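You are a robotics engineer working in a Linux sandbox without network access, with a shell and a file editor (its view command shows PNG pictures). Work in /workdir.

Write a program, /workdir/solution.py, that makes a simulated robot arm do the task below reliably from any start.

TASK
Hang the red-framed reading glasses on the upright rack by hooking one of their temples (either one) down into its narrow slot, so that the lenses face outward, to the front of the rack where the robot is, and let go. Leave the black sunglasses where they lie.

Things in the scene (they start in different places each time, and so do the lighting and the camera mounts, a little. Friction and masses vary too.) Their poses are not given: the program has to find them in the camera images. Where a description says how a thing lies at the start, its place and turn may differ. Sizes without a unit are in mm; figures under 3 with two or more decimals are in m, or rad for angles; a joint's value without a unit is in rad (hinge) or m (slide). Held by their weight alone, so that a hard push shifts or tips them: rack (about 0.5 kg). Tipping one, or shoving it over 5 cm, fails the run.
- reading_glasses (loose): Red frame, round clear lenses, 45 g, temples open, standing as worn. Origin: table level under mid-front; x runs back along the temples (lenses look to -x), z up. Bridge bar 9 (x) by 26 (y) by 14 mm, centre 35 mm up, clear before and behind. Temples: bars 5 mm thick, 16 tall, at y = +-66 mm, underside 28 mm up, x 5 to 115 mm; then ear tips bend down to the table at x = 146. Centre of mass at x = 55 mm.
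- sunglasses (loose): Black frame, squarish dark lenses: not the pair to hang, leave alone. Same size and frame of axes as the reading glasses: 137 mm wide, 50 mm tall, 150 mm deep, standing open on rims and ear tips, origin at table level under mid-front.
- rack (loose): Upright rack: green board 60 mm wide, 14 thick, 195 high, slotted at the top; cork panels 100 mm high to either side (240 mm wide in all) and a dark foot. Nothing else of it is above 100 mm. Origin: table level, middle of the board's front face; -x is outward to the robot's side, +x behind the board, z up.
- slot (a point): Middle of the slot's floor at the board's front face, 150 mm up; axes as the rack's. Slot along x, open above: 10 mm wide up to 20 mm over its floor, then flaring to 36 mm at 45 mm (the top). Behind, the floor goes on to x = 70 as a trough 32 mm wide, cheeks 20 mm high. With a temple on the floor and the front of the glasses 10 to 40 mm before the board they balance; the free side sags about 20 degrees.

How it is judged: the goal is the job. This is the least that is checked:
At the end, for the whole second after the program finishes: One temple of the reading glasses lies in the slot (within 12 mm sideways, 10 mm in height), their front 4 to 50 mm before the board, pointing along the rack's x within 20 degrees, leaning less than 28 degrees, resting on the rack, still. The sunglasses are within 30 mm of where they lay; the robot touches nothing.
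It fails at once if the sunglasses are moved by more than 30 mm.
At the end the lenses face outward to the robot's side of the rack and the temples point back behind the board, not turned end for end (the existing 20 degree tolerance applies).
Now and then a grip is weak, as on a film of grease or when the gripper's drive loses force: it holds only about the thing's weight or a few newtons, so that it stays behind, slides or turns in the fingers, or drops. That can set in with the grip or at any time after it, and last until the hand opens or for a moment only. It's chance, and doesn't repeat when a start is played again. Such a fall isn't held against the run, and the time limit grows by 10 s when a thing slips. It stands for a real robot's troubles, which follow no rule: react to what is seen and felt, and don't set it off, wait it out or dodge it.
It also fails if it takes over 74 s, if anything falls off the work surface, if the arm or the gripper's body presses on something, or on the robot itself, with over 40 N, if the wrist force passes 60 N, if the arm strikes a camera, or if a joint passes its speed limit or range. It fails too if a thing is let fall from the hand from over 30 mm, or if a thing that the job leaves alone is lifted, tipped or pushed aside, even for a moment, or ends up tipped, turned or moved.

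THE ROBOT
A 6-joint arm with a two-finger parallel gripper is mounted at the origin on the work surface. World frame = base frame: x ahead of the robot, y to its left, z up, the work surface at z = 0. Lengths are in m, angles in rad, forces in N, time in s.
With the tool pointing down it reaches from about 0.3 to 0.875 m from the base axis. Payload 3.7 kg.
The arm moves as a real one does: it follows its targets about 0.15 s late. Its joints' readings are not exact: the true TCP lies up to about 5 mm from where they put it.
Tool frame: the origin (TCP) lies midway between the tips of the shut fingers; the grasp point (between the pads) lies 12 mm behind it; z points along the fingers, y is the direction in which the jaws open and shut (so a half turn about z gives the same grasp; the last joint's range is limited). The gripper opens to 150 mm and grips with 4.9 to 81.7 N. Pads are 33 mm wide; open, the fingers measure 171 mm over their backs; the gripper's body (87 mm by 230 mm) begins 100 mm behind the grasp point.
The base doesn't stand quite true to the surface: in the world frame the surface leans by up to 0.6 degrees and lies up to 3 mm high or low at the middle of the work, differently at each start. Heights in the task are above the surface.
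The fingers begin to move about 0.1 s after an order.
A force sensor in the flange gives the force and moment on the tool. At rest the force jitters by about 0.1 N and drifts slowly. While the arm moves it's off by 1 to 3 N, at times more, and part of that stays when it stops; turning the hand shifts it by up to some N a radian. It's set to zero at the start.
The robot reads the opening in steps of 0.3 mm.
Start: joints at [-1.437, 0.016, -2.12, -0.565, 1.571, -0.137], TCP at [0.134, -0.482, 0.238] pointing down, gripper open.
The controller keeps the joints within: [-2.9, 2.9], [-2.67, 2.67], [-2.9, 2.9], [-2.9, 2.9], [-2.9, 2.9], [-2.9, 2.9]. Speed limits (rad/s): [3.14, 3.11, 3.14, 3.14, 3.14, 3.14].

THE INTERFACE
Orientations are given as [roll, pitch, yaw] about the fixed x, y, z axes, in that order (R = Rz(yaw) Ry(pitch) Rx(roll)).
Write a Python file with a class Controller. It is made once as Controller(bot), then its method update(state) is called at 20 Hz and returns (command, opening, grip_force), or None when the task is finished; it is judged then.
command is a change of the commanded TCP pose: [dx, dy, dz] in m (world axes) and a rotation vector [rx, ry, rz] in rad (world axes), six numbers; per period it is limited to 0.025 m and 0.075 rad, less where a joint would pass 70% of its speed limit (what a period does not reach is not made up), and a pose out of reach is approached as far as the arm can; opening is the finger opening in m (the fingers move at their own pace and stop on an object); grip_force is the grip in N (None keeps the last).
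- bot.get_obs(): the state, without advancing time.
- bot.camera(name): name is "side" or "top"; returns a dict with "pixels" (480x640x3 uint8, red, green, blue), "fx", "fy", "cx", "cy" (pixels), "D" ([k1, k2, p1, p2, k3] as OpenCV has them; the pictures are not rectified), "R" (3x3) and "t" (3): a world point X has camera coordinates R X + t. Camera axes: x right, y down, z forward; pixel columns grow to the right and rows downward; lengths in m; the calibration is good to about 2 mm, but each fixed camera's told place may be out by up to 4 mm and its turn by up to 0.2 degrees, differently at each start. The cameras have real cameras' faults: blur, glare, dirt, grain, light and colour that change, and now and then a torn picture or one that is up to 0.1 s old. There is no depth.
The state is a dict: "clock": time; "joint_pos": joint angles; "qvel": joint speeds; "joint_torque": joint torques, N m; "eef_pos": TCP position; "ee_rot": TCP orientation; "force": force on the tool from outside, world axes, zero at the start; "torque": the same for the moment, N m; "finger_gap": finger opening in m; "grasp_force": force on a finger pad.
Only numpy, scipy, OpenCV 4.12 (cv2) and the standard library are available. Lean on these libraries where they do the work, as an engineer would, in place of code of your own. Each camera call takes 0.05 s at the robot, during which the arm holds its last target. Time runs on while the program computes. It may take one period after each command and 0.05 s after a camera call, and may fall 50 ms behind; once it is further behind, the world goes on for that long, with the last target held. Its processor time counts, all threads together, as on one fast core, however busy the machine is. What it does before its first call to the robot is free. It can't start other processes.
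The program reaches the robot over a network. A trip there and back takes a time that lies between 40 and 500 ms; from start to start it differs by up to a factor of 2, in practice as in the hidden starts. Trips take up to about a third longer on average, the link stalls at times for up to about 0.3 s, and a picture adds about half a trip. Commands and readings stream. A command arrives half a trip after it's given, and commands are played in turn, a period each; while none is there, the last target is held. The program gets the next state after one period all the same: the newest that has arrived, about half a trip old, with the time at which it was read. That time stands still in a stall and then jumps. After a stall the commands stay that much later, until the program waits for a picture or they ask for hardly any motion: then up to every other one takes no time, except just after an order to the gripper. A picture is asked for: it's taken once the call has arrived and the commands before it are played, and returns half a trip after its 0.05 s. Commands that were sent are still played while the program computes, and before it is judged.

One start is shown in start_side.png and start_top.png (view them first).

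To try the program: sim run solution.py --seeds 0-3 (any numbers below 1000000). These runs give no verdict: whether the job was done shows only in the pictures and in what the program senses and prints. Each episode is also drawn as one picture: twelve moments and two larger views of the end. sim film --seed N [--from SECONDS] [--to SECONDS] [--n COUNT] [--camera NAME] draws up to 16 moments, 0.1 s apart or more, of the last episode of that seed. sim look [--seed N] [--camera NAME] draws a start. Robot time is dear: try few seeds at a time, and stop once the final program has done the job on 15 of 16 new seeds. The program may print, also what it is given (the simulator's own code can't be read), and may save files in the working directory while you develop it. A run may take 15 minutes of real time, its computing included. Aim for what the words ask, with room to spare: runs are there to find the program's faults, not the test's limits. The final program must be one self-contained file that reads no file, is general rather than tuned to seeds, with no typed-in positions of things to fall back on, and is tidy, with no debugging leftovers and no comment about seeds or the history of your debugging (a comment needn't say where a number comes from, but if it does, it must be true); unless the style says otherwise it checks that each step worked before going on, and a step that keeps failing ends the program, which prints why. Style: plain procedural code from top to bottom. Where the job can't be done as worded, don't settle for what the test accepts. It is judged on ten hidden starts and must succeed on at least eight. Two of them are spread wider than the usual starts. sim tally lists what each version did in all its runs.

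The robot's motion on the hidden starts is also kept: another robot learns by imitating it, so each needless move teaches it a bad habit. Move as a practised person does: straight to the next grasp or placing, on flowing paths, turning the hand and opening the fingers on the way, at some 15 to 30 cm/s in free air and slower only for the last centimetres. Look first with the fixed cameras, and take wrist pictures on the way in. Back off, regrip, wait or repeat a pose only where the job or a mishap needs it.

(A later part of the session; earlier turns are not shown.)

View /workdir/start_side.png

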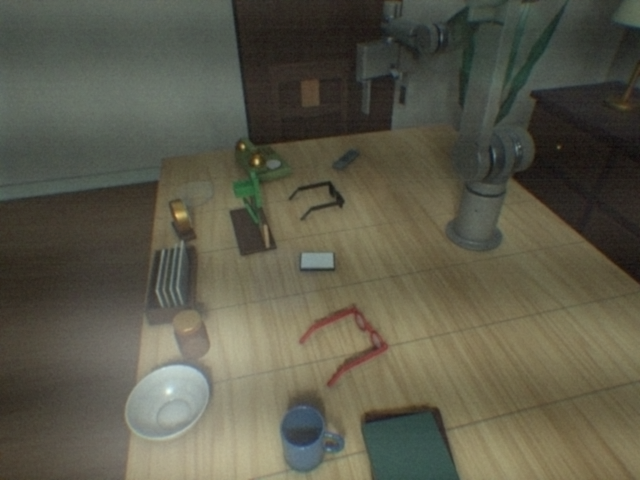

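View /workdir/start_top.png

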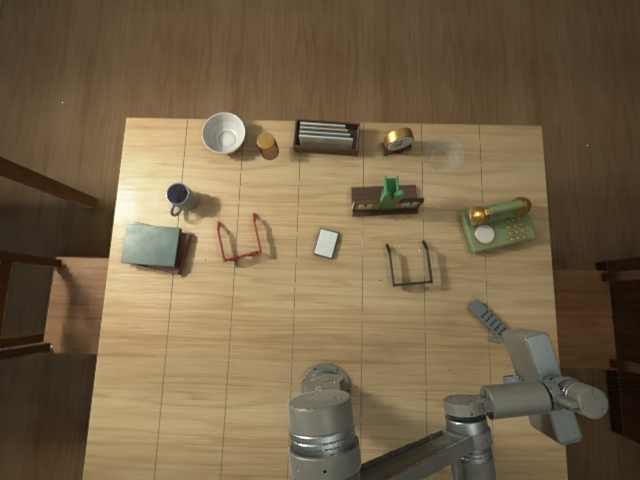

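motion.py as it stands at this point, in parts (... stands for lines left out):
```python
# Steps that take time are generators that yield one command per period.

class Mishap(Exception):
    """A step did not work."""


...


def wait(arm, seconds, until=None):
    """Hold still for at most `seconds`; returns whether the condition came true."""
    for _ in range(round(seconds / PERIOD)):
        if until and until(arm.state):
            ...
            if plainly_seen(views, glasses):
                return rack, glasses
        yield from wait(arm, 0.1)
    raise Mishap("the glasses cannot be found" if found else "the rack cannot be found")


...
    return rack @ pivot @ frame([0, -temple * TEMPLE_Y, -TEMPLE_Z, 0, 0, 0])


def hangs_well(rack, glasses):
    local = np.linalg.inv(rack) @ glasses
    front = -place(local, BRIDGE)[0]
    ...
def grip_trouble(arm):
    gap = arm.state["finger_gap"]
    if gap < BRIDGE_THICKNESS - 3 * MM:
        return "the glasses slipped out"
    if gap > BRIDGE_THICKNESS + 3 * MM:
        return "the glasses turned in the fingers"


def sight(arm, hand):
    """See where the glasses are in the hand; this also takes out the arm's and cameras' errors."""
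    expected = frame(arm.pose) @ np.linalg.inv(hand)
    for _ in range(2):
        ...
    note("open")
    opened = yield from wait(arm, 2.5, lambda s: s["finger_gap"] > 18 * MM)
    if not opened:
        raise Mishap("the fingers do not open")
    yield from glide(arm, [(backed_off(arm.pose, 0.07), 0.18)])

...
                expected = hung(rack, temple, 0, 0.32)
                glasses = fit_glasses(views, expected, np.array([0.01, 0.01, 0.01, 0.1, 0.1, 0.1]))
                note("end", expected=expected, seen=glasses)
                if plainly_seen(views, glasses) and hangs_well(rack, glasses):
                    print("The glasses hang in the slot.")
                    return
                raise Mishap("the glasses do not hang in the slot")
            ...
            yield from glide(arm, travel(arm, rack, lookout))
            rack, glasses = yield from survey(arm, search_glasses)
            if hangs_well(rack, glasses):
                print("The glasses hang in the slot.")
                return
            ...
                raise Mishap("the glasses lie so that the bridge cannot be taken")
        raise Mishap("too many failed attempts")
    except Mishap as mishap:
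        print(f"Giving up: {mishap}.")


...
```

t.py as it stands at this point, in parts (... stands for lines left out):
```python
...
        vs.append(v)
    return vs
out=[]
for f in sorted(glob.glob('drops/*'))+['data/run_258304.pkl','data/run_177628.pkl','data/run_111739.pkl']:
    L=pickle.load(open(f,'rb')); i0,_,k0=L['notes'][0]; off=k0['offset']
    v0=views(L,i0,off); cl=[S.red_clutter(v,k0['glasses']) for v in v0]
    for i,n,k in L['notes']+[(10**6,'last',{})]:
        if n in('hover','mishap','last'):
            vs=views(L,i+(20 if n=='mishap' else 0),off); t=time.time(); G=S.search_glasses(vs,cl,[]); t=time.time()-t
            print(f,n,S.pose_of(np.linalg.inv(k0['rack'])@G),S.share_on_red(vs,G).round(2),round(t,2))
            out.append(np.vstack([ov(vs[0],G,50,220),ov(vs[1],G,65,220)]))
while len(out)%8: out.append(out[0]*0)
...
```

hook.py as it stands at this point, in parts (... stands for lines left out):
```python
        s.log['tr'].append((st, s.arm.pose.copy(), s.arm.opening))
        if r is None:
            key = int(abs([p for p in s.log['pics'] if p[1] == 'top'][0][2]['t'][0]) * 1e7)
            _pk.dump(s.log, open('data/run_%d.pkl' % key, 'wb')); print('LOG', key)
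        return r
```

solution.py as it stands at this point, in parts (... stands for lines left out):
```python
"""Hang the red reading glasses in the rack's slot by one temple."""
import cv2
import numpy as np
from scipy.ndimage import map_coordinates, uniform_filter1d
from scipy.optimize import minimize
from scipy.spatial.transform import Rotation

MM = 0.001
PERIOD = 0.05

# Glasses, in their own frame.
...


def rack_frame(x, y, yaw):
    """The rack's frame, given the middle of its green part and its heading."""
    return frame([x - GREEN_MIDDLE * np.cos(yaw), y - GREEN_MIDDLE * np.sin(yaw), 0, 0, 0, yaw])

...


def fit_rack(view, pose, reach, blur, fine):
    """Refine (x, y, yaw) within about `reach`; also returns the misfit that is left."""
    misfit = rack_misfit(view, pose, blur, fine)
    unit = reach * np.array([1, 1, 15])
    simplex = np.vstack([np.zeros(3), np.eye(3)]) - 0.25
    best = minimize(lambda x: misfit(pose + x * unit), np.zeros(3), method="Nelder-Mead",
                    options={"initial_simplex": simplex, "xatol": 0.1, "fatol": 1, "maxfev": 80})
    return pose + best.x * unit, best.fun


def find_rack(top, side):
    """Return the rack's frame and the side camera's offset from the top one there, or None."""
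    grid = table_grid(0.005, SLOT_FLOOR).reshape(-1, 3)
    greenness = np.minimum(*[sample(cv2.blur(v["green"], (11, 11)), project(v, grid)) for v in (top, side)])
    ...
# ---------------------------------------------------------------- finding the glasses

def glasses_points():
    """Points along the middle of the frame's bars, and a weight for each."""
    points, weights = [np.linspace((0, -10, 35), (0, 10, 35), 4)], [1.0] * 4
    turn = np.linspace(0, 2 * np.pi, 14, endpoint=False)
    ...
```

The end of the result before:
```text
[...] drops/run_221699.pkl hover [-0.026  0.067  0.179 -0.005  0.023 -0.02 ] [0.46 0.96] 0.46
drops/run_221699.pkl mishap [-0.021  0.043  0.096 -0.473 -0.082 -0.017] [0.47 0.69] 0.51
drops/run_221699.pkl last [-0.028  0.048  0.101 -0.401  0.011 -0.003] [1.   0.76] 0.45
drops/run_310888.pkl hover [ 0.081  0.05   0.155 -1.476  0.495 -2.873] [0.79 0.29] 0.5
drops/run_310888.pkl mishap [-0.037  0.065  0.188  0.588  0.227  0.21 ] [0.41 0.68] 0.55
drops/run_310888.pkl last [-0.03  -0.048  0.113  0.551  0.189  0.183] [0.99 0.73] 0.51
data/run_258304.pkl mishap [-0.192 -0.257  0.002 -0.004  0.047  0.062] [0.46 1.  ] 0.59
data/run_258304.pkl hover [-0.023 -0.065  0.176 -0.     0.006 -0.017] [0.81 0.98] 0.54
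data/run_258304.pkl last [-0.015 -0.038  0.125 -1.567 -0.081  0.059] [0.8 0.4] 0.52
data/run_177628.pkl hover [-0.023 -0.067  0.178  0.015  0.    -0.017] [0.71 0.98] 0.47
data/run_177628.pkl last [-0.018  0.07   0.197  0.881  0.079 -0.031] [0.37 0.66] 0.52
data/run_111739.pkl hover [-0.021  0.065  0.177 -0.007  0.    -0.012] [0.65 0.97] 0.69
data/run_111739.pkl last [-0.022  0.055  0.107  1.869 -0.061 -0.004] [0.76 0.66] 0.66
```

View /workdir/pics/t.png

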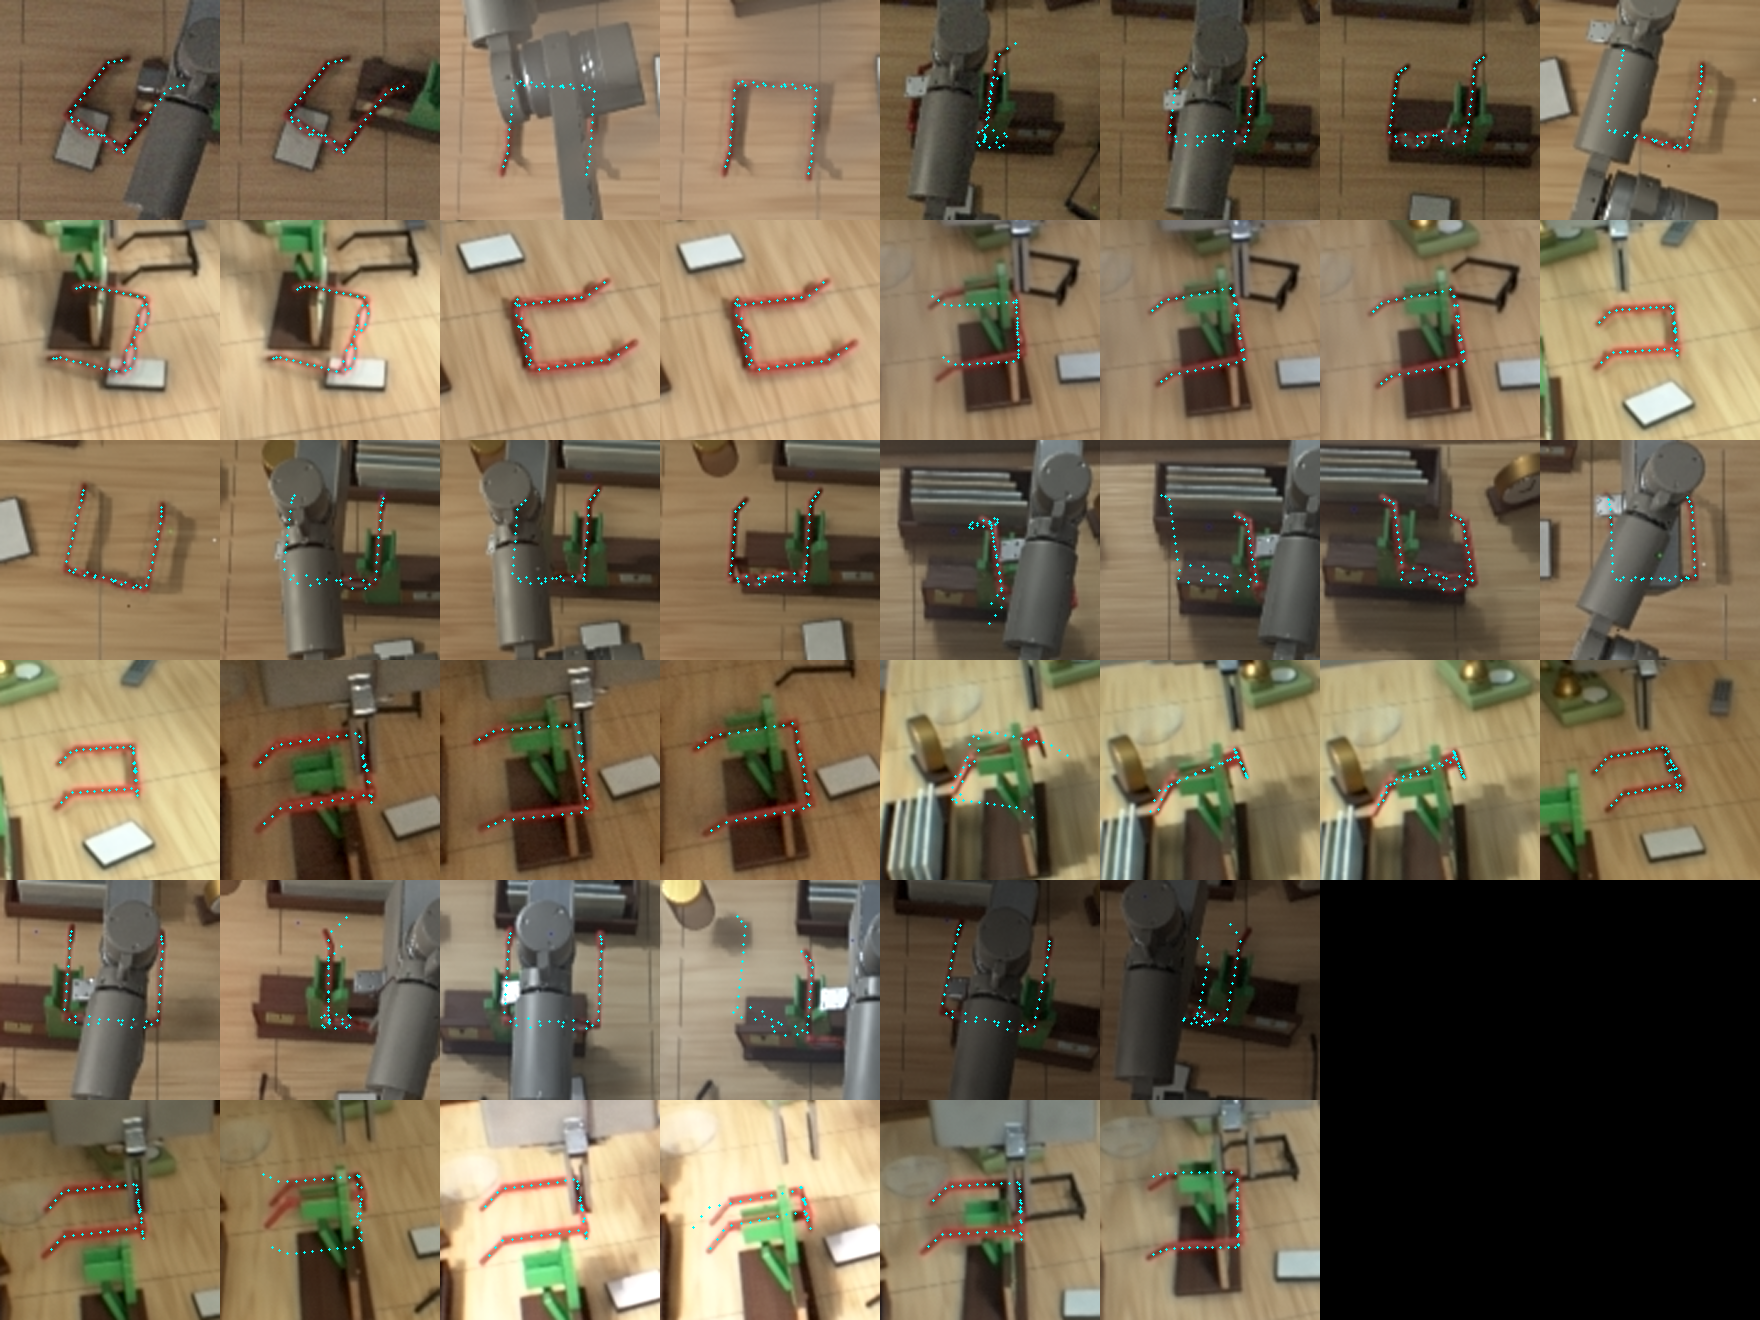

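```bash
cd /workdir; cat > solution.py <<'E'
"""Hang the red reading glasses in the rack's slot by one temple.

Models of the rack and the glasses are fitted to both fixed cameras. The hand takes the glasses by
the bridge and brings a temple over the slot, where one more look measures it against the rack.
It lowers the temple, lets go and checks the result. After a mishap the glasses are found again
and, if they have fallen badly, turned upright on the table first.

A pose is [x, y, z, roll, pitch, yaw]; a frame is the same as a 4x4 matrix.
"""
from itertools import product
from types import SimpleNamespace

import cv2
import numpy as np
from scipy.ndimage import map_coordinates, uniform_filter1d
from scipy.optimize import minimize
from scipy.spatial.distance import cdist
from scipy.spatial.transform import Rotation

MM = 0.001
PERIOD = 0.05

# The glasses, in their own frame.
BRIDGE = np.array([0, 0, 35]) * MM
MIDDLE = np.array([70, 0, 30]) * MM
TEMPLE_Y, TEMPLE_Z, TEMPLE_HALF_HEIGHT = 66 * MM, 36 * MM, 8 * MM
BRIDGE_THICKNESS, TEMPLE_THICKNESS = 9 * MM, 5 * MM
EXTREMES = np.array([(x, s * y, z) for s in (-1, 1) for x, y, z in
                     ((0, 36, 0), (0, 36, 50), (0, 68.5, 28), (115, 68.5, 44), (146, 68.5, 0))]) * MM

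# The rack, in its own frame.
SLOT_FLOOR, BOARD_TOP = 150 * MM, 195 * MM
GREEN_MIDDLE = 30 * MM
RACK_BOUNDS = np.array([[(0, -122, 0), (14, 122, 100)], [(0, -30, 0), (14, 30, 195)],
                        [(14, -22, 0), (70, 22, 170)], [(-23, -120, 0), (88, 120, 12)]]) * MM

# The arm's links, fitted to its joint and TCP readings.
SHOULDER_HEIGHT, SHOULDER_OFFSET = 0.2746, 0.0682
UPPER_ARM, FOREARM, WRIST_LINK, HAND_LINK = 0.4156, 0.3268, 0.2126, 0.2768

# Outline of the partly open hand, in the tool frame.
FINGER_POINTS = np.array(list(product((-16.5, 0, 16.5), (-33, 33), (0, -25, -50, -75)))) * MM
BODY_POINTS = np.array([*product((-43.5, 0, 43.5), np.linspace(-115, 115, 9), (-112, -150, -190)),
                        (-65, 0, -95)]) * MM
HAND_POINTS = np.vstack([FINGER_POINTS, BODY_POINTS])

GRIP_FORCE = 20.0
GRASP_OPENING, RELEASE_OPENING = 45 * MM, 35 * MM
GRASP_DEPTH = 15 * MM       # of the fingertips beyond the middle of the bar they hold
MAX_LEAN = 1.0              # of the hand from the vertical
FAST, TURN_SPEED = 0.28, 1.0
FRONT_GAP = 25 * MM         # between the hung glasses' front and the board
HOVER = 55 * MM             # over the final place, for the last look
RELEASE_SAG, FULL_SAG = 0.15, 0.35
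ATTEMPTS, LAST_START = 6, 68.0


class Mishap(Exception):
    """A step did not work."""


# ---------------------------------------------------------------- geometry

def frame(pose):
    matrix = np.eye(4)
    matrix[:3, :3] = Rotation.from_euler("xyz", pose[3:]).as_matrix()
    matrix[:3, 3] = pose[:3]
    return matrix


def shift(vector):
    return frame([*vector, 0, 0, 0])


def turn(roll, pitch, yaw):
    return frame([0, 0, 0, roll, pitch, yaw])


def place(matrix, points):
    return np.asarray(points) @ matrix[:3, :3].T + matrix[:3, 3]


def wrap(angle):
    return (angle + np.pi) % (2 * np.pi) - np.pi


def table_grid(spacing, z):
    """Points over the part of the table that the arm works on."""
    x, y = np.meshgrid(np.arange(0.15, 0.9, spacing), np.arange(-0.6, 0.6, spacing), indexing="ij")
    return np.dstack([x, y, np.full_like(x, z)])


# ---------------------------------------------------------------- pictures

def project(view, points):
    q = points @ view["R"].T + view["t"]
    xy = q[..., :2] / q[..., 2:]
    r2 = (xy * xy).sum(-1, keepdims=True)
    k1, k2, _, _, k3 = view["D"]
    xy = xy * (1 + r2 * (k1 + r2 * (k2 + r2 * k3)))
    return xy * [view["fx"], view["fy"]] + [view["cx"], view["cy"]]


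def sample(image, uv):
    return map_coordinates(image, [uv[..., 1], uv[..., 0]], order=1)


def prepare(view):
    """Add the colours relative to the table's, a map of green and a map of thin red lines."""
    pixels = view["pixels"]
    uv = np.clip(project(view, table_grid(0.02, 0)).reshape(-1, 2).astype(int), 0, [639, 479])
    table = np.median(pixels[uv[:, 1], uv[:, 0]], axis=0).astype(np.float32) + 1
    view["colour"] = cv2.GaussianBlur(pixels.astype(np.float32) / table, (0, 0), 0.6)
    red, green, _ = cv2.split(view["colour"])
    redness = (red - green) / (red + green + 0.3)
    lines = cv2.morphologyEx(redness, cv2.MORPH_TOPHAT, np.ones((9, 9), np.uint8))
    view["red"] = np.tanh(np.clip(redness + 0.02, 0, lines) / 0.2)
    view["green"] = -redness
    return view


def align(side, offset):
    """Correct the side camera's place so that it agrees with the top camera about the rack."""
    side["t"] = side["t"] + side["R"] @ offset


def look(arm, side_offset=(0, 0, 0)):
    top, side = dict(arm.bot.camera("top")), dict(arm.bot.camera("side"))
    align(side, side_offset)
    return prepare(top), prepare(side)


# ---------------------------------------------------------------- finding the rack

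def prism(yz, x0, x1):
    return np.array([[(x, y, z) for y, z in yz] for x in (x0, x1)]) * MM


def box(x0, x1, y0, y1, z0, z1):
    return prism([(y0, z0), (y1, z0), (y1, z1), (y0, z1)], x0, x1)


def rack_faces():
    """Corners, normal and shade number of each face of the rack, and a point to sort it by.

    The sizes of the foot, the strut and the trough's walls were measured in pictures.
    """
    strut = np.array([[(14, y, 22), (60, y, 141), (44, y, 141), (14, y, 57)] for y in (-22, 22)])
    parts = [("foot", box(-23, 88, -120, 120, 0, 12)), ("strut", strut * MM),
             ("board", box(0, 14, -30, 30, 12, 100)), ("board", box(0, 14, -30, 30, 100, 150)),
             ("floor", box(14, 70, -21.5, 21.5, 141, 150))]
    for s in (-1, 1):
        horn = prism([(s * 5, 170), (s * 30, 170), (s * 30, 195), (s * 18, 195)], 0, 14)
        parts += [("panel", box(1, 13, s * 30, s * 121, 12, 100)),
                  ("cheek", box(14, 70, s * 16, s * 21.5, 150, 170)),
                  ("board", box(0, 14, s * 5, s * 30, 150, 170)), ("board", horn)]
    faces, shades = [], {}
    for name, ends in parts:
        centre = ends.mean((0, 1))
        sides = [ends[[0, 0, 1, 1], [i - 1, i, i, i - 1]] for i in range(4)]
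        for corners in [*ends, *sides]:
            normal = np.cross(corners[1] - corners[0], corners[2] - corners[0])
            normal *= np.sign(normal @ (corners[0] - centre)) / np.linalg.norm(normal)
            if normal[2] > -0.9:
                shade = shades.setdefault((name, *np.round(normal)), len(shades) + 1)
                faces.append((corners, normal, shade, (0, 0, -1) if name == "foot" else centre))
    return [np.array(column) for column in zip(*faces)]


RACK_CORNERS, RACK_NORMALS, RACK_SHADES, RACK_CENTRES = rack_faces()


def rack_frame(x, y, yaw):
    """The rack's frame, given the middle of its green part and its heading."""
    return frame([x - GREEN_MIDDLE * np.cos(yaw), y - GREEN_MIDDLE * np.sin(yaw), 0, 0, 0, yaw])


def rack_misfit(view, guess, blur, fine):
    """Return a function of (x, y, yaw) near the guess: how badly the drawn rack matches the view.

    The rack is drawn at `fine` times the resolution; each shade gets the colour that fits best,
    and the background a smooth shading.
    """
    outline = project(view, place(rack_frame(*guess), RACK_CORNERS)).reshape(-1, 2)
    corner = np.maximum(outline.min(0).astype(int) - 6, 0)
    width, height = np.minimum(outline.max(0).astype(int) + 7, [640, 480]) - corner
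    count = RACK_SHADES.max() + 1
    rows, columns = np.indices((height * fine, width * fine)) // fine
    bins = count * (rows * width + columns)

    def draw(pose):
        rack = rack_frame(*pose)
        eye = place(np.linalg.inv(rack), -view["R"].T @ view["t"])
        uv = (project(view, place(rack, RACK_CORNERS)) - corner + 0.5) * fine - 0.5
        uv = np.round(uv * 16).astype(np.int32)
        facing = ((eye - RACK_CORNERS[:, 0]) * RACK_NORMALS).sum(1) > 0
        order = np.argsort(-np.linalg.norm(RACK_CENTRES - eye, axis=1), kind="stable")
        canvas = np.zeros(bins.shape, np.uint8)
        for i in order[facing[order]]:
            cv2.fillConvexPoly(canvas, uv[i], int(RACK_SHADES[i]), cv2.LINE_8, 4)
        return canvas

    first = draw(guess)
    shown = np.unique(first)
    near = cv2.dilate(first[::fine, ::fine].copy(), np.ones((9, 9), np.uint8)) > 0
    patch = view["colour"][corner[1]:corner[1] + height, corner[0]:corner[0] + width][near]
    seen = np.c_[patch.mean(1), 4 * (patch[:, 1] - patch[:, 0])]
    seen = seen / seen.std(0).mean()
    v, u = np.array(np.nonzero(near)) / [[height], [width]] * 2 - 1
    shading = np.c_[u, v, u * v, u * u, v * v]

    def misfit(pose):
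        cover = np.bincount((bins + draw(pose)).ravel(), minlength=width * height * count)
        cover = cover.reshape(height, width, count).take(shown, 2).astype(np.float32) / fine ** 2
        cover = cv2.GaussianBlur(cover, (5, 5), blur)[near]
        cover = np.hstack([cover, cover[:, :1] * shading])
        colours = np.linalg.solve(cover.T @ cover + 0.01 * np.eye(cover.shape[1]), cover.T @ seen)
        return np.mean(np.log1p(4 * (cover @ colours - seen) ** 2)) / 4

    return misfit


def fit_rack(view, pose, reach, blur, fine):
    """Refine (x, y, yaw) within about `reach`; also returns the misfit that is left."""
    misfit = rack_misfit(view, pose, blur, fine)
    unit = reach * np.array([1, 1, 15])
    simplex = np.vstack([np.zeros(3), np.eye(3)]) - 0.25
    best = minimize(lambda x: misfit(pose + x * unit), np.zeros(3), method="Nelder-Mead",
                    options={"initial_simplex": simplex, "xatol": 0.1, "fatol": 1, "maxfev": 80})
    return pose + best.x * unit, best.fun


def find_rack(top, side):
    """Return the rack's frame and the side camera's offset from the top one there, or None."""
    grid = table_grid(0.005, SLOT_FLOOR)[20:, 20:-20].reshape(-1, 3)
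    green = np.minimum(*[sample(cv2.blur(v["green"], (11, 11)), project(v, grid)) for v in (top, side)])
    for _ in range(3):
        spot = grid[green.argmax()]
        green[np.linalg.norm(grid - spot, axis=1) < 0.08] = -1
        guesses = [np.array([*spot[:2], yaw]) for yaw in np.arange(-1.2, 1.25, 0.12)]
        pose = min(guesses, key=lambda guess: rack_misfit(top, guess, 1.5, 1)(guess))
        pose, _ = fit_rack(top, pose, 8 * MM, 1.5, 2)
        pose, top_misfit = fit_rack(top, pose, 2.5 * MM, 0.8, 4)
        side_pose, side_misfit = fit_rack(side, pose, 6 * MM, 1.0, 3)
        offset, twist = np.r_[side_pose[:2] - pose[:2], 0], side_pose[2] - pose[2]
        if top_misfit + side_misfit < 0.2 and np.linalg.norm(offset) < 25 * MM and abs(twist) < 0.08:
            return rack_frame(*pose[:2], pose[2] + twist / 2), offset
    return None


# ---------------------------------------------------------------- finding the glasses

def glasses_points():
    """Points along the middle of the frame's bars, and a weight for each."""
    points, weights = [np.linspace((0, -10, 35), (0, 10, 35), 4)], [1.0] * 4
    angles = np.linspace(0, 2 * np.pi, 14, endpoint=False)
    for s in (-1, 1):
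        points += [np.linspace((4, s * 66, 36), (113, s * 66, 36), 18),
                   np.linspace((119, s * 66, 32), (140, s * 66, 10), 5),
                   np.c_[0 * angles, s * 36 + 22 * np.cos(angles), 25 + 22 * np.sin(angles)]]
        weights += [1.0] * 23 + [0.45] * len(angles)
    return np.vstack(points) * MM, np.array(weights) / sum(weights)


GLASSES_POINTS, GLASSES_WEIGHTS = glasses_points()

# How far the glasses may be from where they are expected, along and about their own axes.
SLACK_ON_TABLE = np.array([0.03, 0.03, 0.003, 0.02, 0.02, 0.5])
SLACK_IN_HAND = np.array([0.008, 0.01, 0.008, 0.03, 0.03, 0.03])
SLACK_ON_RACK = np.array([0.01, 0.01, 0.01, 0.1, 0.1, 0.1])
SLACK_ANYWHERE = np.array([0.05, 0.05, 0.05, 0.6, 0.6, 0.6])


def share_on_red(views, glasses):
    """For each view, the share of the model that lies on red."""
    points = place(glasses, GLASSES_POINTS)
    return np.array([(sample(v["red"], project(v, points)) > 0.2) @ GLASSES_WEIGHTS for v in views])


def drawn(view, glasses, radius):
    """A mask of the pixels within `radius` of the model."""
    mask = np.zeros(view["red"].shape, np.uint8)
    for u, v in np.round(project(view, place(glasses, GLASSES_POINTS))).astype(int).tolist():
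        cv2.circle(mask, (u, v), radius, 1, -1)
    return mask > 0


def fit_glasses(views, start, slack):
    """Move the model from the frame `start` on to the red lines."""
    unit = np.array([MM, MM, MM, 0.015, 0.015, 0.015])
    probes = np.vstack([np.zeros(6), 0.2 * np.eye(6), -0.2 * np.eye(6)])
    arms = GLASSES_POINTS - BRIDGE

    def cost_and_slope(x, maps):
        trials = (x + probes) * unit
        turns = Rotation.from_euler("xyz", trials[:, 3:]).as_matrix()
        points = place(start, arms @ turns.transpose(0, 2, 1) + BRIDGE + trials[:, None, :3])
        redness = sum(sample(m, project(v, points)) for v, m in zip(views, maps)) @ GLASSES_WEIGHTS
        costs = 0.5 * np.log1p((trials / slack) ** 2).sum(1) - 25 * redness
        return costs[0], (costs[1:7] - costs[7:]) / 0.4

    x = np.zeros(6)
    for blur in (2.5, 0.8):
        maps = [cv2.GaussianBlur(v["red"], (0, 0), blur) for v in views]
        x = minimize(cost_and_slope, x, (maps,), "L-BFGS-B", jac=True,
                     options={"maxiter": 25, "ftol": 1e-5}).x
    return start @ shift(BRIDGE) @ frame(x * unit) @ shift(-BRIDGE)


def find_standing_glasses(views):
    """Match the glasses' outline against a plan of the table, at every heading."""
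    spacing, reach = 0.005, 33
    grid = table_grid(spacing, TEMPLE_Z)
    plan = sum(sample(cv2.GaussianBlur(v["red"], (0, 0), 1.2), project(v, grid)) for v in views)
    matches = []
    for yaw in np.arange(-np.pi, np.pi, np.pi / 24):
        cells = np.round(place(turn(0, 0, yaw), GLASSES_POINTS)[:, :2] / spacing).astype(int)
        kernel = np.zeros((2 * reach + 1, 2 * reach + 1), np.float32)
        np.add.at(kernel, tuple(cells.T + reach), GLASSES_WEIGHTS)
        match = cv2.filter2D(plan, -1, kernel - cv2.blur(kernel, (7, 7)), borderType=cv2.BORDER_CONSTANT)
        matches.append((match.max(), *grid.reshape(-1, 3)[match.argmax(), :2], yaw))
    _, x, y, yaw = max(matches)
    return fit_glasses(views, frame([x, y, 0, 0, 0, yaw]), SLACK_ON_TABLE)


def search_glasses(views, clutter, hints):
    """Find the glasses however they lie or hang: from the hints, and by a narrowing random search."""
    fresh = [np.maximum(view["red"] - old, 0) for view, old in zip(views, clutter)]
    grid = np.vstack([table_grid(0.015, z).reshape(-1, 3) for z in np.arange(0.02, 0.25, 0.03)])
    blobs = [sample(cv2.GaussianBlur(red ** 2, (0, 0), 0.045 * view["fx"]), project(view, grid))
             for view, red in zip(views, fresh)]
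    centre = grid[np.prod(blobs, 0).argmax()]

    corners = np.array([(143, -66, 7), (115, -66, 36), (0, -66, 36),
                        (0, 66, 36), (115, 66, 36), (143, 66, 7)]) * MM
    outline = np.vstack([np.linspace(a, b, n, endpoint=False)
                         for a, b, n in zip(corners, corners[1:], (2, 5, 6, 5, 2))] + [corners[-1]])
    random = np.random.default_rng(0)
    turns = Rotation.random(15000, random)
    spots = centre + random.normal(0, 0.025, (len(turns), 3))
    for blur, keep, spread in ((4.0, 1000, 0.010), (3.0, 500, 0.006), (2.0, 250, 0.003), (1.5, 1000, 0)):
        points = (outline - MIDDLE) @ turns.as_matrix().transpose(0, 2, 1) + spots[:, None]
        score = 0
        for view, red in zip(views, fresh):
            uv = project(view, points)
            along = sample(cv2.GaussianBlur(red, (0, 0), blur), (uv[:, 1:] + uv[:, :-1]) / 2)
            score += np.sqrt(along * np.linalg.norm(np.diff(uv, axis=1), axis=2)).sum(1)
        best = np.argsort(-score)[:keep].repeat(5000 // keep if spread else 1)
        turns = Rotation.from_rotvec(random.normal(0, 16 * spread, (len(best), 3))) * turns[best]
        spots = spots[best] + random.normal(0, spread, (len(best), 3))

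    # Refine the best few distinct poses, each also upside down, which looks much the same.
    starts, tried = list(hints), np.zeros(len(turns), bool)
    for _ in range(6):
        i = tried.argmin()
        tried |= (turns * turns[i].inv()).magnitude() < 0.6
        start = frame([*spots[i], *turns[i].as_euler("xyz")]) @ shift(-MIDDLE)
        starts += [start, start @ frame([0, 0, 2 * TEMPLE_Z, np.pi, 0, 0])]
    fits = [fit_glasses(views, start, SLACK_ANYWHERE) for start in starts]
    return max(fits, key=lambda fit: sum((v["red"] - 0.15)[drawn(v, fit, 2)].sum() for v in views))


# ---------------------------------------------------------------- what the arm can do

def arm_posture(tool):
    """For a tool frame: the first and last joint's angles, and whether the arm reaches it."""
    x, y, z = tool[:3, :3].T
    wrist = tool[:3, 3] - HAND_LINK * z
    radius = max(np.hypot(*wrist[:2]), SHOULDER_OFFSET)
    first = np.arctan2(wrist[1], wrist[0]) - np.arcsin(SHOULDER_OFFSET / radius)
    ahead, up = np.array([np.cos(first), np.sin(first), 0]), np.array([0, 0, 1])
    link = (z @ ahead) * up - z[2] * ahead
    link /= np.linalg.norm(link)
    last = np.arctan2(-link @ y, link @ x)
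    span = wrist - WRIST_LINK * link - SHOULDER_HEIGHT * up
    stretch = np.hypot(span @ ahead, span[2])
    return first, last, (abs(last) < 2.8 and 0.13 < stretch < UPPER_ARM + FOREARM - 0.01
                         and span @ ahead > 0.05 and span[2] > -0.16)


def tool_pose(tool):
    """The pose for a tool frame, with the yaw on the turn that the last joint can follow."""
    first, last, _ = arm_posture(tool)
    near = np.array([np.pi, 0, first - last])
    return np.r_[tool[:3, 3], near + wrap(Rotation.from_matrix(tool[:3, :3]).as_euler("xyz") - near)]


def raised(pose, height):
    return pose + [0, 0, height, 0, 0, 0]


def backed_off(pose, distance):
    return pose - np.r_[distance * frame(pose)[:3, 2], 0, 0, 0]


def swept(poses, points):
    """Where points of the tool frame go on straight legs through the poses."""
    path = np.vstack([np.linspace(a, b, 16) for a, b in zip(poses, poses[1:])])
    turns = Rotation.from_euler("xyz", path[:, 3:]).as_matrix()
    return (points @ turns.transpose(0, 2, 1) + path[:, None, :3]).reshape(-1, 3)


def rack_clearance(rack, points):
    local = place(np.linalg.inv(rack), points)[:, None]
    outside = np.maximum(RACK_BOUNDS[:, 0] - local, local - RACK_BOUNDS[:, 1])
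    return np.linalg.norm(np.maximum(outside, 0), axis=-1).min()


def tool_fits(rack, tool):
    """Whether the hand can be at this frame and back out of it."""
    if -tool[2, 2] < np.cos(MAX_LEAN) or not arm_posture(tool)[2]:
        return False
    pose = tool_pose(tool)
    return (place(tool, BODY_POINTS)[:, 2].min() > 35 * MM
            and rack_clearance(rack, swept([pose, backed_off(pose, 0.09)], HAND_POINTS)) > 5 * MM)


# ---------------------------------------------------------------- choosing grasps and places
# A `hold` is the tool's frame in the frame of the glasses.

def hung(rack, temple, lift, sag):
    """The glasses' frame with a temple (+1 or -1) `lift` over the slot's floor."""
    pivot = frame([-FRONT_GAP, 0, SLOT_FLOOR + TEMPLE_HALF_HEIGHT + lift, temple * sag, 0, 0])
    return rack @ pivot @ shift([0, -temple * TEMPLE_Y, -TEMPLE_Z])


def hangs_well(rack, glasses):
    local = np.linalg.inv(rack) @ glasses
    front = -place(local, BRIDGE)[0]
    temples = place(local, [[front, s * TEMPLE_Y, TEMPLE_Z] for s in (-1, 1)])
    misses = np.abs(temples[:, 1:] - [0, SLOT_FLOOR + TEMPLE_HALF_HEIGHT])
    return ((misses < [7 * MM, 9 * MM]).all(1).any() and 8 * MM < front < 45 * MM
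            and local[0, 0] > np.cos(0.28) and local[2, 2] > np.cos(0.45))


def choose_place(scene, glasses, hold):
    """The best place for the glasses so held, as (effort, their frame, temple), or None.

    That is the slot, by the nearer temple if possible; else (temple 0) the table where they first
    stood, upright if possible, else on one side, else tilted back on to the ear tips.
    """
    if np.linalg.norm(hold[:3, 3] - BRIDGE) < 30 * MM:
        nearer = 1 if place(np.linalg.inv(scene.rack), glasses[:3, 3])[1] < 0 else -1
        for effort, temple in enumerate((nearer, -nearer)):
            if tool_fits(scene.rack, hung(scene.rack, temple, 0, RELEASE_SAG) @ hold):
                return effort, hung(scene.rack, temple, 0, 0), temple
    rests = [(10, 0, 0), (20, np.pi / 2, 0), (20, -np.pi / 2, 0), (40, 0, 0.5), (50, 0, 1.0)]
    options = []
    for (effort, roll, pitch), yaw, back in product(rests, (0, 0.5, -0.5, np.pi), (0, 0.06)):
        target = scene.home @ shift(MIDDLE - [back, 0, 0]) @ turn(roll, pitch, yaw) @ shift(-MIDDLE)
        target[2, 3] += scene.home[2, 3] - place(target, EXTREMES)[:, 2].min()
        wrist = place(target @ hold, [0, 0, -HAND_LINK])
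        options.append((effort + abs(yaw) + 20 * back + 5 * abs(wrist[1]), target))
    for effort, target in sorted(options, key=lambda option: option[0]):
        if (tool_fits(scene.rack, target @ hold) and place(target @ hold, FINGER_POINTS)[:, 2].min() > 7 * MM
                and rack_clearance(scene.rack, place(target, GLASSES_POINTS)) > 12 * MM):
            return effort, target, 0
    return None


def grasp_list():
    """Ways to grasp, as (effort, bar's thickness, its middle, approach, skew).

    With a skew the jaws meet the bar at an angle, and turn it square as they shut.
    """
    grasps = []
    for half_turn, skew in product((0, np.pi), (0, 0.35, -0.35)):
        for tilt in (0, 0.25, -0.25, 0.5, -0.5, 0.78, -0.78, 2.44, -2.44):
            approach = turn(tilt, 0, 0) @ turn(np.pi, 0, np.pi / 2 + half_turn)
            grasps.append((abs(tilt) + 12 * abs(skew), BRIDGE_THICKNESS, BRIDGE, approach, skew))
        for s, tilt in product((-1, 1), (0, 0.4, 0.78)):
            approach = turn(0, tilt, 0) @ turn(np.pi, 0, half_turn)
            middle = np.array([60 * MM, s * TEMPLE_Y, TEMPLE_Z])
            grasps.append((5 + tilt + 12 * abs(skew), TEMPLE_THICKNESS, middle, approach, skew))
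    return sorted(grasps, key=lambda grasp: grasp[0])


GRASPS = grasp_list()


def choose_grasp(arm, scene, glasses):
    """The grasp that leads on with the least effort, as (tool pose, hold, bar's thickness)."""
    least, choice = 35.0, None
    for effort, thickness, middle, approach, skew in GRASPS:
        if effort >= least:
            break
        pads = glasses @ shift(middle) @ approach
        tool = pads @ turn(skew, 0, 0) @ shift([0, 0, GRASP_DEPTH])
        lift = shift([0, 0, max(0, 7 * MM - place(tool, FINGER_POINTS)[:, 2].min())])
        if lift[2, 3] > 17 * MM or not tool_fits(scene.rack, lift @ tool):
            continue
        hold = np.linalg.inv(glasses) @ lift @ pads @ shift([0, 0, GRASP_DEPTH])
        onward = choose_place(scene, glasses, hold)
        pose = tool_pose(lift @ tool)
        lean = np.arccos(min(1, -tool[2, 2]))
        effort += (onward[0] if onward else np.inf) + 1.5 * lean + 0.1 * abs(pose[5] - arm.pose[5])
        if effort < least:
            least, choice = effort, (pose, hold, thickness)
    return choice


# ---------------------------------------------------------------- moving
# Steps that take time are generators that yield one command per period.

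def step(arm, pose):
    rotation = Rotation.from_euler("xyz", pose[3:]) * Rotation.from_euler("xyz", arm.pose[3:]).inv()
    command = np.r_[pose[:3] - arm.pose[:3], rotation.as_rotvec()]
    arm.pose = pose
    yield command, arm.opening, GRIP_FORCE


def wait(arm, seconds, until=None):
    """Hold still for at most `seconds`; returns whether the condition came true."""
    for _ in range(round(seconds / PERIOD)):
        if until and until(arm.state):
            return True
        yield from step(arm, arm.pose)
    return False


def glide(arm, legs, watch=None, blend=7):
    """Pass along the (pose, speed) legs without stopping, corners rounded over `blend` periods.

    If `watch` names a trouble on the way, the arm brakes and the trouble is raised.
    """
    poses, times = [arm.pose], [0.0]
    for pose, speed in legs:
        distance, angle = np.linalg.norm((pose - poses[-1]).reshape(2, 3), axis=1)
        times.append(times[-1] + max(distance / speed, angle / TURN_SPEED, 0.01))
        poses.append(pose)
    clock = np.arange(-blend, times[-1] / PERIOD + blend + 1) * PERIOD
    path = np.stack([np.interp(clock, times, column) for column in np.transpose(poses)], 1)
    for width in (blend, 3):
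        path = uniform_filter1d(path, width, axis=0, mode="nearest")
    for pose in path:
        change = pose - arm.pose
        trouble = watch and watch(arm)
        if trouble:
            for share in (0.7, 0.4, 0.15):
                yield from step(arm, arm.pose + share * change)
            raise Mishap(trouble)
        if np.abs(change).max() > 1e-6:
            yield from step(arm, pose)


def travel(arm, scene, goal, glasses=None):
    """Legs that take the empty hand to the goal, around the base and over the rack and glasses."""
    middle = (arm.pose + goal) / 2
    if np.hypot(*middle[:2]) < 0.37:
        bearing = np.mean([np.arctan2(pose[1], pose[0]) for pose in (arm.pose, goal)])
        middle[:2] = 0.37 * np.cos(bearing), 0.37 * np.sin(bearing)
    poses = [arm.pose, middle, goal]
    points = swept(poses, HAND_POINTS)
    if (glasses is None or rack_clearance(scene.rack, points) < 25 * MM
            or cdist(points, place(glasses, GLASSES_POINTS[::3])).min() < 30 * MM):
        poses = [raised(pose, max(0, BOARD_TOP + 45 * MM - pose[2])) for pose in poses] + [goal]
    return [(pose, FAST) for pose in poses]


def grip_trouble(arm):
    gap = arm.state["finger_gap"]
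    if gap < arm.thickness - 3 * MM:
        return "the glasses slipped out"
    if gap > arm.thickness + 3 * MM:
        return "the glasses are askew in the fingers"
    return None


def holding(arm):
    return arm.opening == 0 and arm.state["finger_gap"] > 2 * MM


# ---------------------------------------------------------------- the steps of the job

def survey(arm):
    """Find the rack and the glasses as they stand at the start."""
    for _ in range(3):
        top, side = views = look(arm)
        found = find_rack(top, side)
        if found:
            rack, side_offset = found
            align(side, side_offset)
            glasses = find_standing_glasses(views)
            if share_on_red(views, glasses).sum() > 0.95:
                clutter = [cv2.dilate(v["red"] * ~drawn(v, glasses, 6), None) for v in views]
                return SimpleNamespace(rack=rack, side_offset=side_offset, home=glasses,
                                       clutter=clutter, lookout=arm.pose)
        yield from wait(arm, PERIOD)
    raise Mishap("the glasses cannot be found" if found else "the rack cannot be found")


def let_go(arm):
    arm.opening = RELEASE_OPENING
    opened = yield from wait(arm, 2.5, lambda state: state["finger_gap"] > 18 * MM)
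    if not opened:
        raise Mishap("the fingers do not open")
    yield from glide(arm, [(backed_off(arm.pose, 0.08), 0.18)])


def pick(arm, scene, glasses, pose, thickness):
    arm.opening, arm.thickness = GRASP_OPENING, thickness
    legs = travel(arm, scene, backed_off(pose, 0.09), glasses)
    yield from glide(arm, legs + [(backed_off(pose, 0.025), 0.2), (pose, 0.09)])
    arm.opening = 0.0
    yield from wait(arm, 2.0, lambda state: not holding(arm) or (state["grasp_force"] > 2 and not grip_trouble(arm)))
    if grip_trouble(arm):
        yield from let_go(arm)
        raise Mishap("the fingers did not get hold of the glasses")


def carry(arm, scene, hold, target):
    """Bring the glasses over the target on the flattest arc that clears the rack."""
    hover = raised(tool_pose(target @ hold), HOVER)
    up = raised(arm.pose, 0.045)
    points = np.vstack([place(np.linalg.inv(hold), GLASSES_POINTS), HAND_POINTS])
    arcs = []
    for height, share in product((0.04, 0.1, 0.2), np.linspace(0.8, 0, 9)):
        high = raised(hover, height)
        knee = up + share * (high - up)
        knee[2] = max(high[2], up[2])
        path = swept([up, knee, high], points)
        arcs.append((min(rack_clearance(scene.rack, path), path[:, 2].min() - 15 * MM), knee, high))
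        if arcs[-1][0] > 22 * MM:
            break
    _, knee, high = max(arcs, key=lambda arc: round(arc[0], 3))
    yield from glide(arm, [(up, 0.16), (knee, FAST), (high, 0.22), (hover, 0.13)], grip_trouble)
    yield from wait(arm, 0.15)


def measure_hold(arm, scene, hold):
    """See where the glasses are in the hand; this also takes out the arm's and cameras' errors."""
    tool = frame(arm.pose)
    for _ in range(2):
        views = look(arm, scene.side_offset)
        glasses = fit_glasses(views, tool @ np.linalg.inv(hold), SLACK_IN_HAND)
        yield from wait(arm, PERIOD)
        if grip_trouble(arm):
            raise Mishap(grip_trouble(arm))
        if share_on_red(views, glasses).sum() > 0.9:
            return np.linalg.inv(glasses) @ tool
    raise Mishap("the glasses are not where they should be in the hand")


def lower(arm, scene, hold, target, temple):
    """Lower the glasses into place; in the slot, let the free side down part of the way too."""
    resting_force = arm.state["force"]

    def trouble(arm):
        caught = np.linalg.norm(arm.state["force"] - resting_force) > 9
        return "the glasses caught on something" if caught else grip_trouble(arm)

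    end = hung(scene.rack, temple, 0, RELEASE_SAG) if temple else target
    level = tool_pose(target @ hold)
    legs = [(raised(level, 40 * MM), 0.06), (raised(level, 9 * MM), 0.06),
            (raised(tool_pose(end @ hold), 1.5 * MM), 0.04)]
    yield from glide(arm, legs, trouble, blend=5)
    yield from wait(arm, 0.15)


def confirm_hung(arm, scene, temple):
    views = look(arm, scene.side_offset)
    glasses = fit_glasses(views, hung(scene.rack, temple, 0, FULL_SAG), SLACK_ON_RACK)
    if share_on_red(views, glasses).sum() < 1.0 or not hangs_well(scene.rack, glasses):
        raise Mishap("the glasses are not seen to hang in the slot")


def find_again(arm, scene, hints):
    """Find the glasses from where the arm is; if it hides too much of them, move it aside."""
    hints = hints + [hung(scene.rack, temple, 0, FULL_SAG) for temple in (-1, 1)]
    for attempt in range(3):
        views = look(arm, scene.side_offset)
        glasses = search_glasses(views, scene.clutter, hints)
        top, side = share_on_red(views, glasses)
        yield from wait(arm, PERIOD)
        if (side > 0.92 and top > 0.25) or top + side > (1.2 if attempt else 1.7):
            return glasses
        if not holding(arm) and not np.allclose(arm.pose, scene.lookout):
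            yield from glide(arm, travel(arm, scene, scene.lookout))
    raise Mishap("the glasses cannot be found again")


def hang_glasses(arm):
    scene = yield from survey(arm)
    glasses = scene.home
    for _ in range(ATTEMPTS):
        if holding(arm):
            grasp, hold = None, np.linalg.inv(glasses) @ frame(arm.pose)
            arm.thickness = arm.state["finger_gap"]
        else:
            choice = choose_grasp(arm, scene, glasses)
            if not choice:
                raise Mishap("the glasses lie where the hand cannot take them")
            grasp, hold, thickness = choice
        onward = choose_place(scene, glasses, hold)
        if not onward:
            raise Mishap("the glasses cannot be put down as they are held")
        _, target, temple = onward
        try:
            if grasp is not None:
                yield from pick(arm, scene, glasses, grasp, thickness)
            yield from carry(arm, scene, hold, target)
            hold = yield from measure_hold(arm, scene, hold)
            yield from lower(arm, scene, hold, target, temple)
            yield from let_go(arm)
            if temple:
                confirm_hung(arm, scene, temple)
                return
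        except Mishap as mishap:
            print(f"At {arm.state['clock']:.1f} s: {mishap}.")
            yield from wait(arm, 0.2)
        in_hand = frame(arm.pose) @ np.linalg.inv(hold)
        glasses = yield from find_again(arm, scene, [glasses, target, in_hand])
        if not holding(arm) and hangs_well(scene.rack, glasses):
            if cdist(place(frame(arm.pose), FINGER_POINTS), place(glasses, GLASSES_POINTS)).min() < 0.04:
                yield from let_go(arm)
            return
        if arm.state["clock"] > LAST_START:
            raise Mishap("no time is left for another attempt")
    raise Mishap("too many attempts have failed")


def job(arm):
    try:
        yield from hang_glasses(arm)
        print("The glasses hang in the slot.")
    except Mishap as mishap:
        print(f"Giving up: {mishap}.")


class Controller:
    def __init__(self, bot):
        state = bot.get_obs()
        pose = tool_pose(frame([*state["eef_pos"], *state["ee_rot"]]))
        self.arm = SimpleNamespace(bot=bot, state=state, pose=pose, opening=state["finger_gap"], thickness=0)
        self.job = job(self.arm)

    def update(self, state):
        self.arm.state = state
        return next(self.job, None)
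E
cat > hook.py <<'E'


import pickle as _pk, inspect as _in
_Base = Controller
_L = {'pics': [], 'tr': [], 'notes': []}
_A = []
def _po(m): return np.r_[m[:3, 3] * 1000, np.degrees(Rotation.from_matrix(m[:3, :3]).as_euler('xyz'))].round(1).tolist()
def _note(name, txt='', **k):
    _L['notes'].append((len(_L['tr']), name, k))
    if txt is not None: print('%.1f' % _A[0].state['clock'], name, txt)
def _wrap(name, after):
    f = globals()[name]
    if _in.isgeneratorfunction(f):
        def g(*a):
            _note(name, None)
            r = yield from f(*a); after(r, *a); return r
    else:
        def g(*a):
            r = f(*a); after(r, *a); return r
    globals()[name] = g
_wrap('survey', lambda r, a: _note('start', f'rack {_po(r.rack)} gl {_po(r.home)} off {(r.side_offset*1000).round(1)}', rack=r.rack, glasses=r.home, offset=r.side_offset))
_wrap('share_on_red', lambda r, v, g: _note('seen', f'{_po(g)} {r.round(2)}', seen=g))
_wrap('choose_grasp', lambda r, *a: _note('grasp', r and f'{r[0].round(2)} hold {_po(r[1])}'))
_wrap('carry', lambda r, a, s, h, t: _note('carried', f'to {_po(t)} grip {a.state["grasp_force"]:.1f}'))
_wrap('measure_hold', lambda r, a, s, h: _note('hold', f'err {_po(h @ np.linalg.inv(r))}'))
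_wrap('hangs_well', lambda r, k, g: _note('hangs', f'{r} {_po(np.linalg.inv(k) @ g)}'))
for _n in ('pick', 'lower', 'let_go'): _wrap(_n, lambda *a: None)
class _Bot:
    def __init__(s, bot): s.b = bot
    def get_obs(s): return s.b.get_obs()
    def camera(s, n):
        v = s.b.camera(n); _L['pics'].append((len(_L['tr']), n, dict(v))); return v
DROPS = {}
class Controller(_Base):
    def __init__(s, bot):
        super().__init__(_Bot(bot)); _A[:] = [s.arm]
        for v in _L.values(): v.clear()
    def update(s, st):
        try:
            r = super().update(st)
        except Exception:
            import traceback; print(traceback.format_exc()); r = None
        _L['tr'].append((st, s.arm.pose.copy(), s.arm.opening))
        key = int(abs(_L['pics'][0][2]['t'][0]) * 1e7)
        N = [i for i, n, k in _L['notes'] if n == 'carry']
        if r is not None and N and key in DROPS:
            k = len(_L['tr']) - N[0] - DROPS[key]
            if 0 <= k < 4: r = (r[0], 0.022, r[2])
        if r is None:
            _pk.dump(_L, open('data/run_%d.pkl' % key, 'wb')); print('LOG', key)
        return r
E
cat > t.py <<'E'
import pickle,glob,numpy as np,time
from types import SimpleNamespace as NS
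import solution as S
from scipy.spatial.transform import Rotation as R
np.set_printoptions(suppress=True,precision=2,linewidth=200)
po=lambda m: np.r_[m[:3,3]*1000,np.degrees(R.from_matrix(m[:3,:3]).as_euler('xyz'))].round(0)
L=pickle.load(open('data/run_111739.pkl','rb'))
print(max(np.abs(np.array(S.arm_posture(S.frame([*s['eef_pos'],*s['ee_rot']]))[:2])-s['joint_pos'][[0,5]]).max() for s,_,_ in L['tr']))
for f in sorted(glob.glob('drops/*')):
    L=pickle.load(open(f,'rb')); k0=L['notes'][0][2]
    def views(i):
        vs=[S.prepare(dict([p for p in L['pics'] if p[0]<=i and p[1]==c][-1][2])) for c in('top','side')]; return vs
    v0=views(0); rack,off=S.find_rack(*v0); S.align(v0[1],off); home=S.find_standing_glasses(v0)
    sc=NS(rack=rack,home=home,clutter=[S.cv2.dilate(v["red"] * ~S.drawn(v, home, 6), None) for v in v0])
    vs=views(10**6); S.align(vs[1],off); G=S.search_glasses(vs,sc.clutter,[])
    arm=NS(pose=np.array([.134,-.48,.238,np.pi,0,-1.3]))
    facedown=home@S.shift([0.05,0,0.003])@S.turn(0,-np.pi/2,0)
    for nm,g in(('home',home),('drop',G),('face',facedown)):
      for it in range(3):
        t=time.time(); c=S.choose_grasp(arm,sc,g); t=time.time()-t
        if not c: print(f,nm,po(g),'NONE',t); break
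        e,tg,tm=S.choose_place(sc,g,c[1])
        print(f[10:],nm,po(g),'grasp',c[0],'hold',po(c[1]),'->',po(tg),tm,'%.2f'%t)
        if tm: break
        g=tg
E
python3 t.py
```

```text
2.8315146716528794e-05
10808.pkl home [377. 326.  -1.  -0.   0.  -6.] grasp [ 0.38  0.33  0.02  3.14 -0.   -1.68] hold [  0.   0.  20. 180.   0. -90.] -> [ 542. -111.  122.    0.    0.  -14.] -1 0.01
10808.pkl drop [516. -19.  43. -35.   4. -37.] grasp [ 0.53 -0.01  0.06  3.08 -0.35 -2.19] hold [ -0.   4.  20. 180.  14. -90.] -> [ 542. -111.  122.    0.    0.  -14.] -1 0.03
10808.pkl face [426. 321.   2.  -9. -90.   3.] grasp [ 0.39  0.26  0.05  3.14 -0.79 -0.1 ] hold [ 49. -66.  25. 180.  45.   0.] -> [377. 326.  -1.  -0.   0.  -6.] 0 0.05
10808.pkl face [377. 326.  -1.  -0.   0.  -6.] grasp [ 0.38  0.33  0.02  3.14 -0.   -1.68] hold [  0.   0.  20. 180.   0. -90.] -> [ 542. -111.  122.    0.    0.  -14.] -1 0.00
113022.pkl home [451. 183.   1.   0.  -0. -22.] grasp [ 0.45  0.18  0.02  3.14  0.   -1.95] hold [  0.   0.  20. 180.   0. -90.] -> [647. 205. 122.   0.   0.  10.] -1 0.00
113022.pkl drop [525. 191.  48. 179.  -0. 177.] grasp [ 0.53  0.2   0.02  3.14  0.71 -1.63] hold [  0.  10.  30.  -0. -40. -90.] -> [439. 155.  69. -90.  -0. -22.] 0 0.03
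113022.pkl drop [439. 155.  69. -90.  -0. -22.] grasp [ 0.45  0.18  0.06  3.14 -0.79 -1.96] hold [   0.   11.   24. -180.   45.  -90.] -> [670.  76. 122.   0.   0.  10.] 1 0.02
113022.pkl face [ 497.  164.    4.  123.  -90. -145.] grasp [ 0.45  0.11  0.05  3.15 -0.79 -0.39] hold [ 49. -66.  25. 180.  45.   0.] -> [471. 211.   1.   0.  -0. -51.] 0 0.07
113022.pkl face [471. 211.   1.   0.  -0. -51.] grasp [ 0.47  0.21  0.02  3.14  0.   -2.45] hold [  -0.   -0.   20. -180.    0.  -90.] -> [647. 205. 122.   0.   0.  10.] -1 0.00
1369.pkl home [460. 189.   5.   0.  -0. -19.] grasp [ 0.46  0.19  0.03  3.14  0.01 -1.9 ] hold [  0.  -0.  20. 180.   0. -90.] -> [591. -13. 122.   0.   0.  -3.] -1 0.00
1369.pkl drop [600. -34. 110. -28.   9.  -7.] grasp [ 0.6  -0.02  0.13  2.99 -0.24 -1.65] hold [  0.   4.  20. 180.  14. -90.] -> [591. -13. 122.   0.   0.  -3.] -1 0.02
1369.pkl face [ 507.  173.    8.  108.  -90. -127.] grasp [ 0.46  0.12  0.06  3.15 -0.79 -0.33] hold [ 49. -66.  25. 180.  45.   0.] -> [478. 218.   6.   0.   0. -47.] 0 0.05
1369.pkl face [478. 218.   6.   0.   0. -47.] grasp [ 0.48  0.22  0.03  3.14  0.01 -2.4 ] hold [  0.  -0.  20. 180.   0. -90.] -> [591. -13. 122.   0.   0.  -3.] -1 0.00
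201670.pkl home [ 411. -125.   -1.    0.    0.  -13.] grasp [ 0.41 -0.13  0.02  3.14  0.   -1.79] hold [ -0.   0.  20. 180.   0. -90.] -> [637. -26. 122.   0.   0.  -7.] 1 0.00
201670.pkl drop [ 416. -126.   -3.    1.   -0.  -12.] grasp [ 0.42 -0.13  0.02  3.14  0.01 -1.79] hold [ -0.  -0.  20. 180.   0. -90.] -> [637. -26. 122.   0.   0.  -7.] 1 0.00
201670.pkl face [ 460. -136.    2.   26.  -90.  -38.] grasp [ 0.45 -0.06  0.05  3.49 -0.79 -0.22] hold [ 49.  66.  25. 180.  45.   0.] -> [ 412. -160.   -1.    0.    0.   16.] 0 0.02
201670.pkl face [ 412. -160.   -1.    0.    0.   16.] grasp [ 0.41 -0.16  0.02  3.14  0.   -1.29] hold [ -0.  -0.  20. 180.   0. -90.] -> [637. -26. 122.   0.   0.  -7.] 1 0.00
221699.pkl home [492. 318.   2.   0.  -0. -19.] grasp [ 0.49  0.32  0.02  3.14  0.   -1.91] hold [ -0.  -0.  20. 180.   0. -90.] -> [637. 137. 122.   0.   0.  -2.] -1 0.01
221699.pkl drop [634. 119. 101. -23.   1.  -2.] grasp [ 0.63  0.13  0.12  3.13 -0.15 -1.61] hold [ -0.   4.  20. 180.  14. -90.] -> [637. 137. 122.   0.   0.  -2.] -1 0.03
221699.pkl face [ 539.  302.    5.  144.  -90. -163.] grasp [ 0.49  0.25  0.05  3.14 -0.79 -0.34] hold [ 49. -66.  25. 180.  45.   0.] -> [511. 347.   2.   0.  -0. -48.] 0 0.06
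221699.pkl face [511. 347.   2.   0.  -0. -48.] grasp [ 0.51  0.35  0.02  3.14 -0.    0.73] hold [ -0.  -0.  20. 180.   0.  90.] -> [637. 137. 122.   0.   0.  -2.] -1 0.00
310888.pkl home [ 490. -236.    1.    0.   -0.   21.] grasp [ 0.49 -0.24  0.02  3.14  0.   -1.2 ] hold [ -0.   0.  20. 180.   0. -90.] -> [679. -74. 122.   0.   0.  -5.] 1 0.00
310888.pkl drop [676. -55. 114.  32.  11.   5.] grasp [ 0.68 -0.07  0.13  2.94  0.29 -1.55] hold [ -0.  -4.  20. 180. -14. -90.] -> [679. -74. 122.   0.   0.  -5.] 1 0.01
310888.pkl face [ 537. -217.    4.   91.  -90.  -70.] grasp [ 0.49 -0.17  0.05  3.14  0.79 -2.77] hold [ 49.  66.  25. 180. -45. 180.] -> [ 511. -264.    1.    0.   -0.   50.] 0 0.04
310888.pkl face [ 511. -264.    1.    0.   -0.   50.] grasp [ 0.51 -0.26  0.02  3.14  0.   -0.7 ] hold [ -0.   0.  20. 180.   0. -90.] -> [679. -74. 122.   0.   0.  -5.] 1 0.00
```

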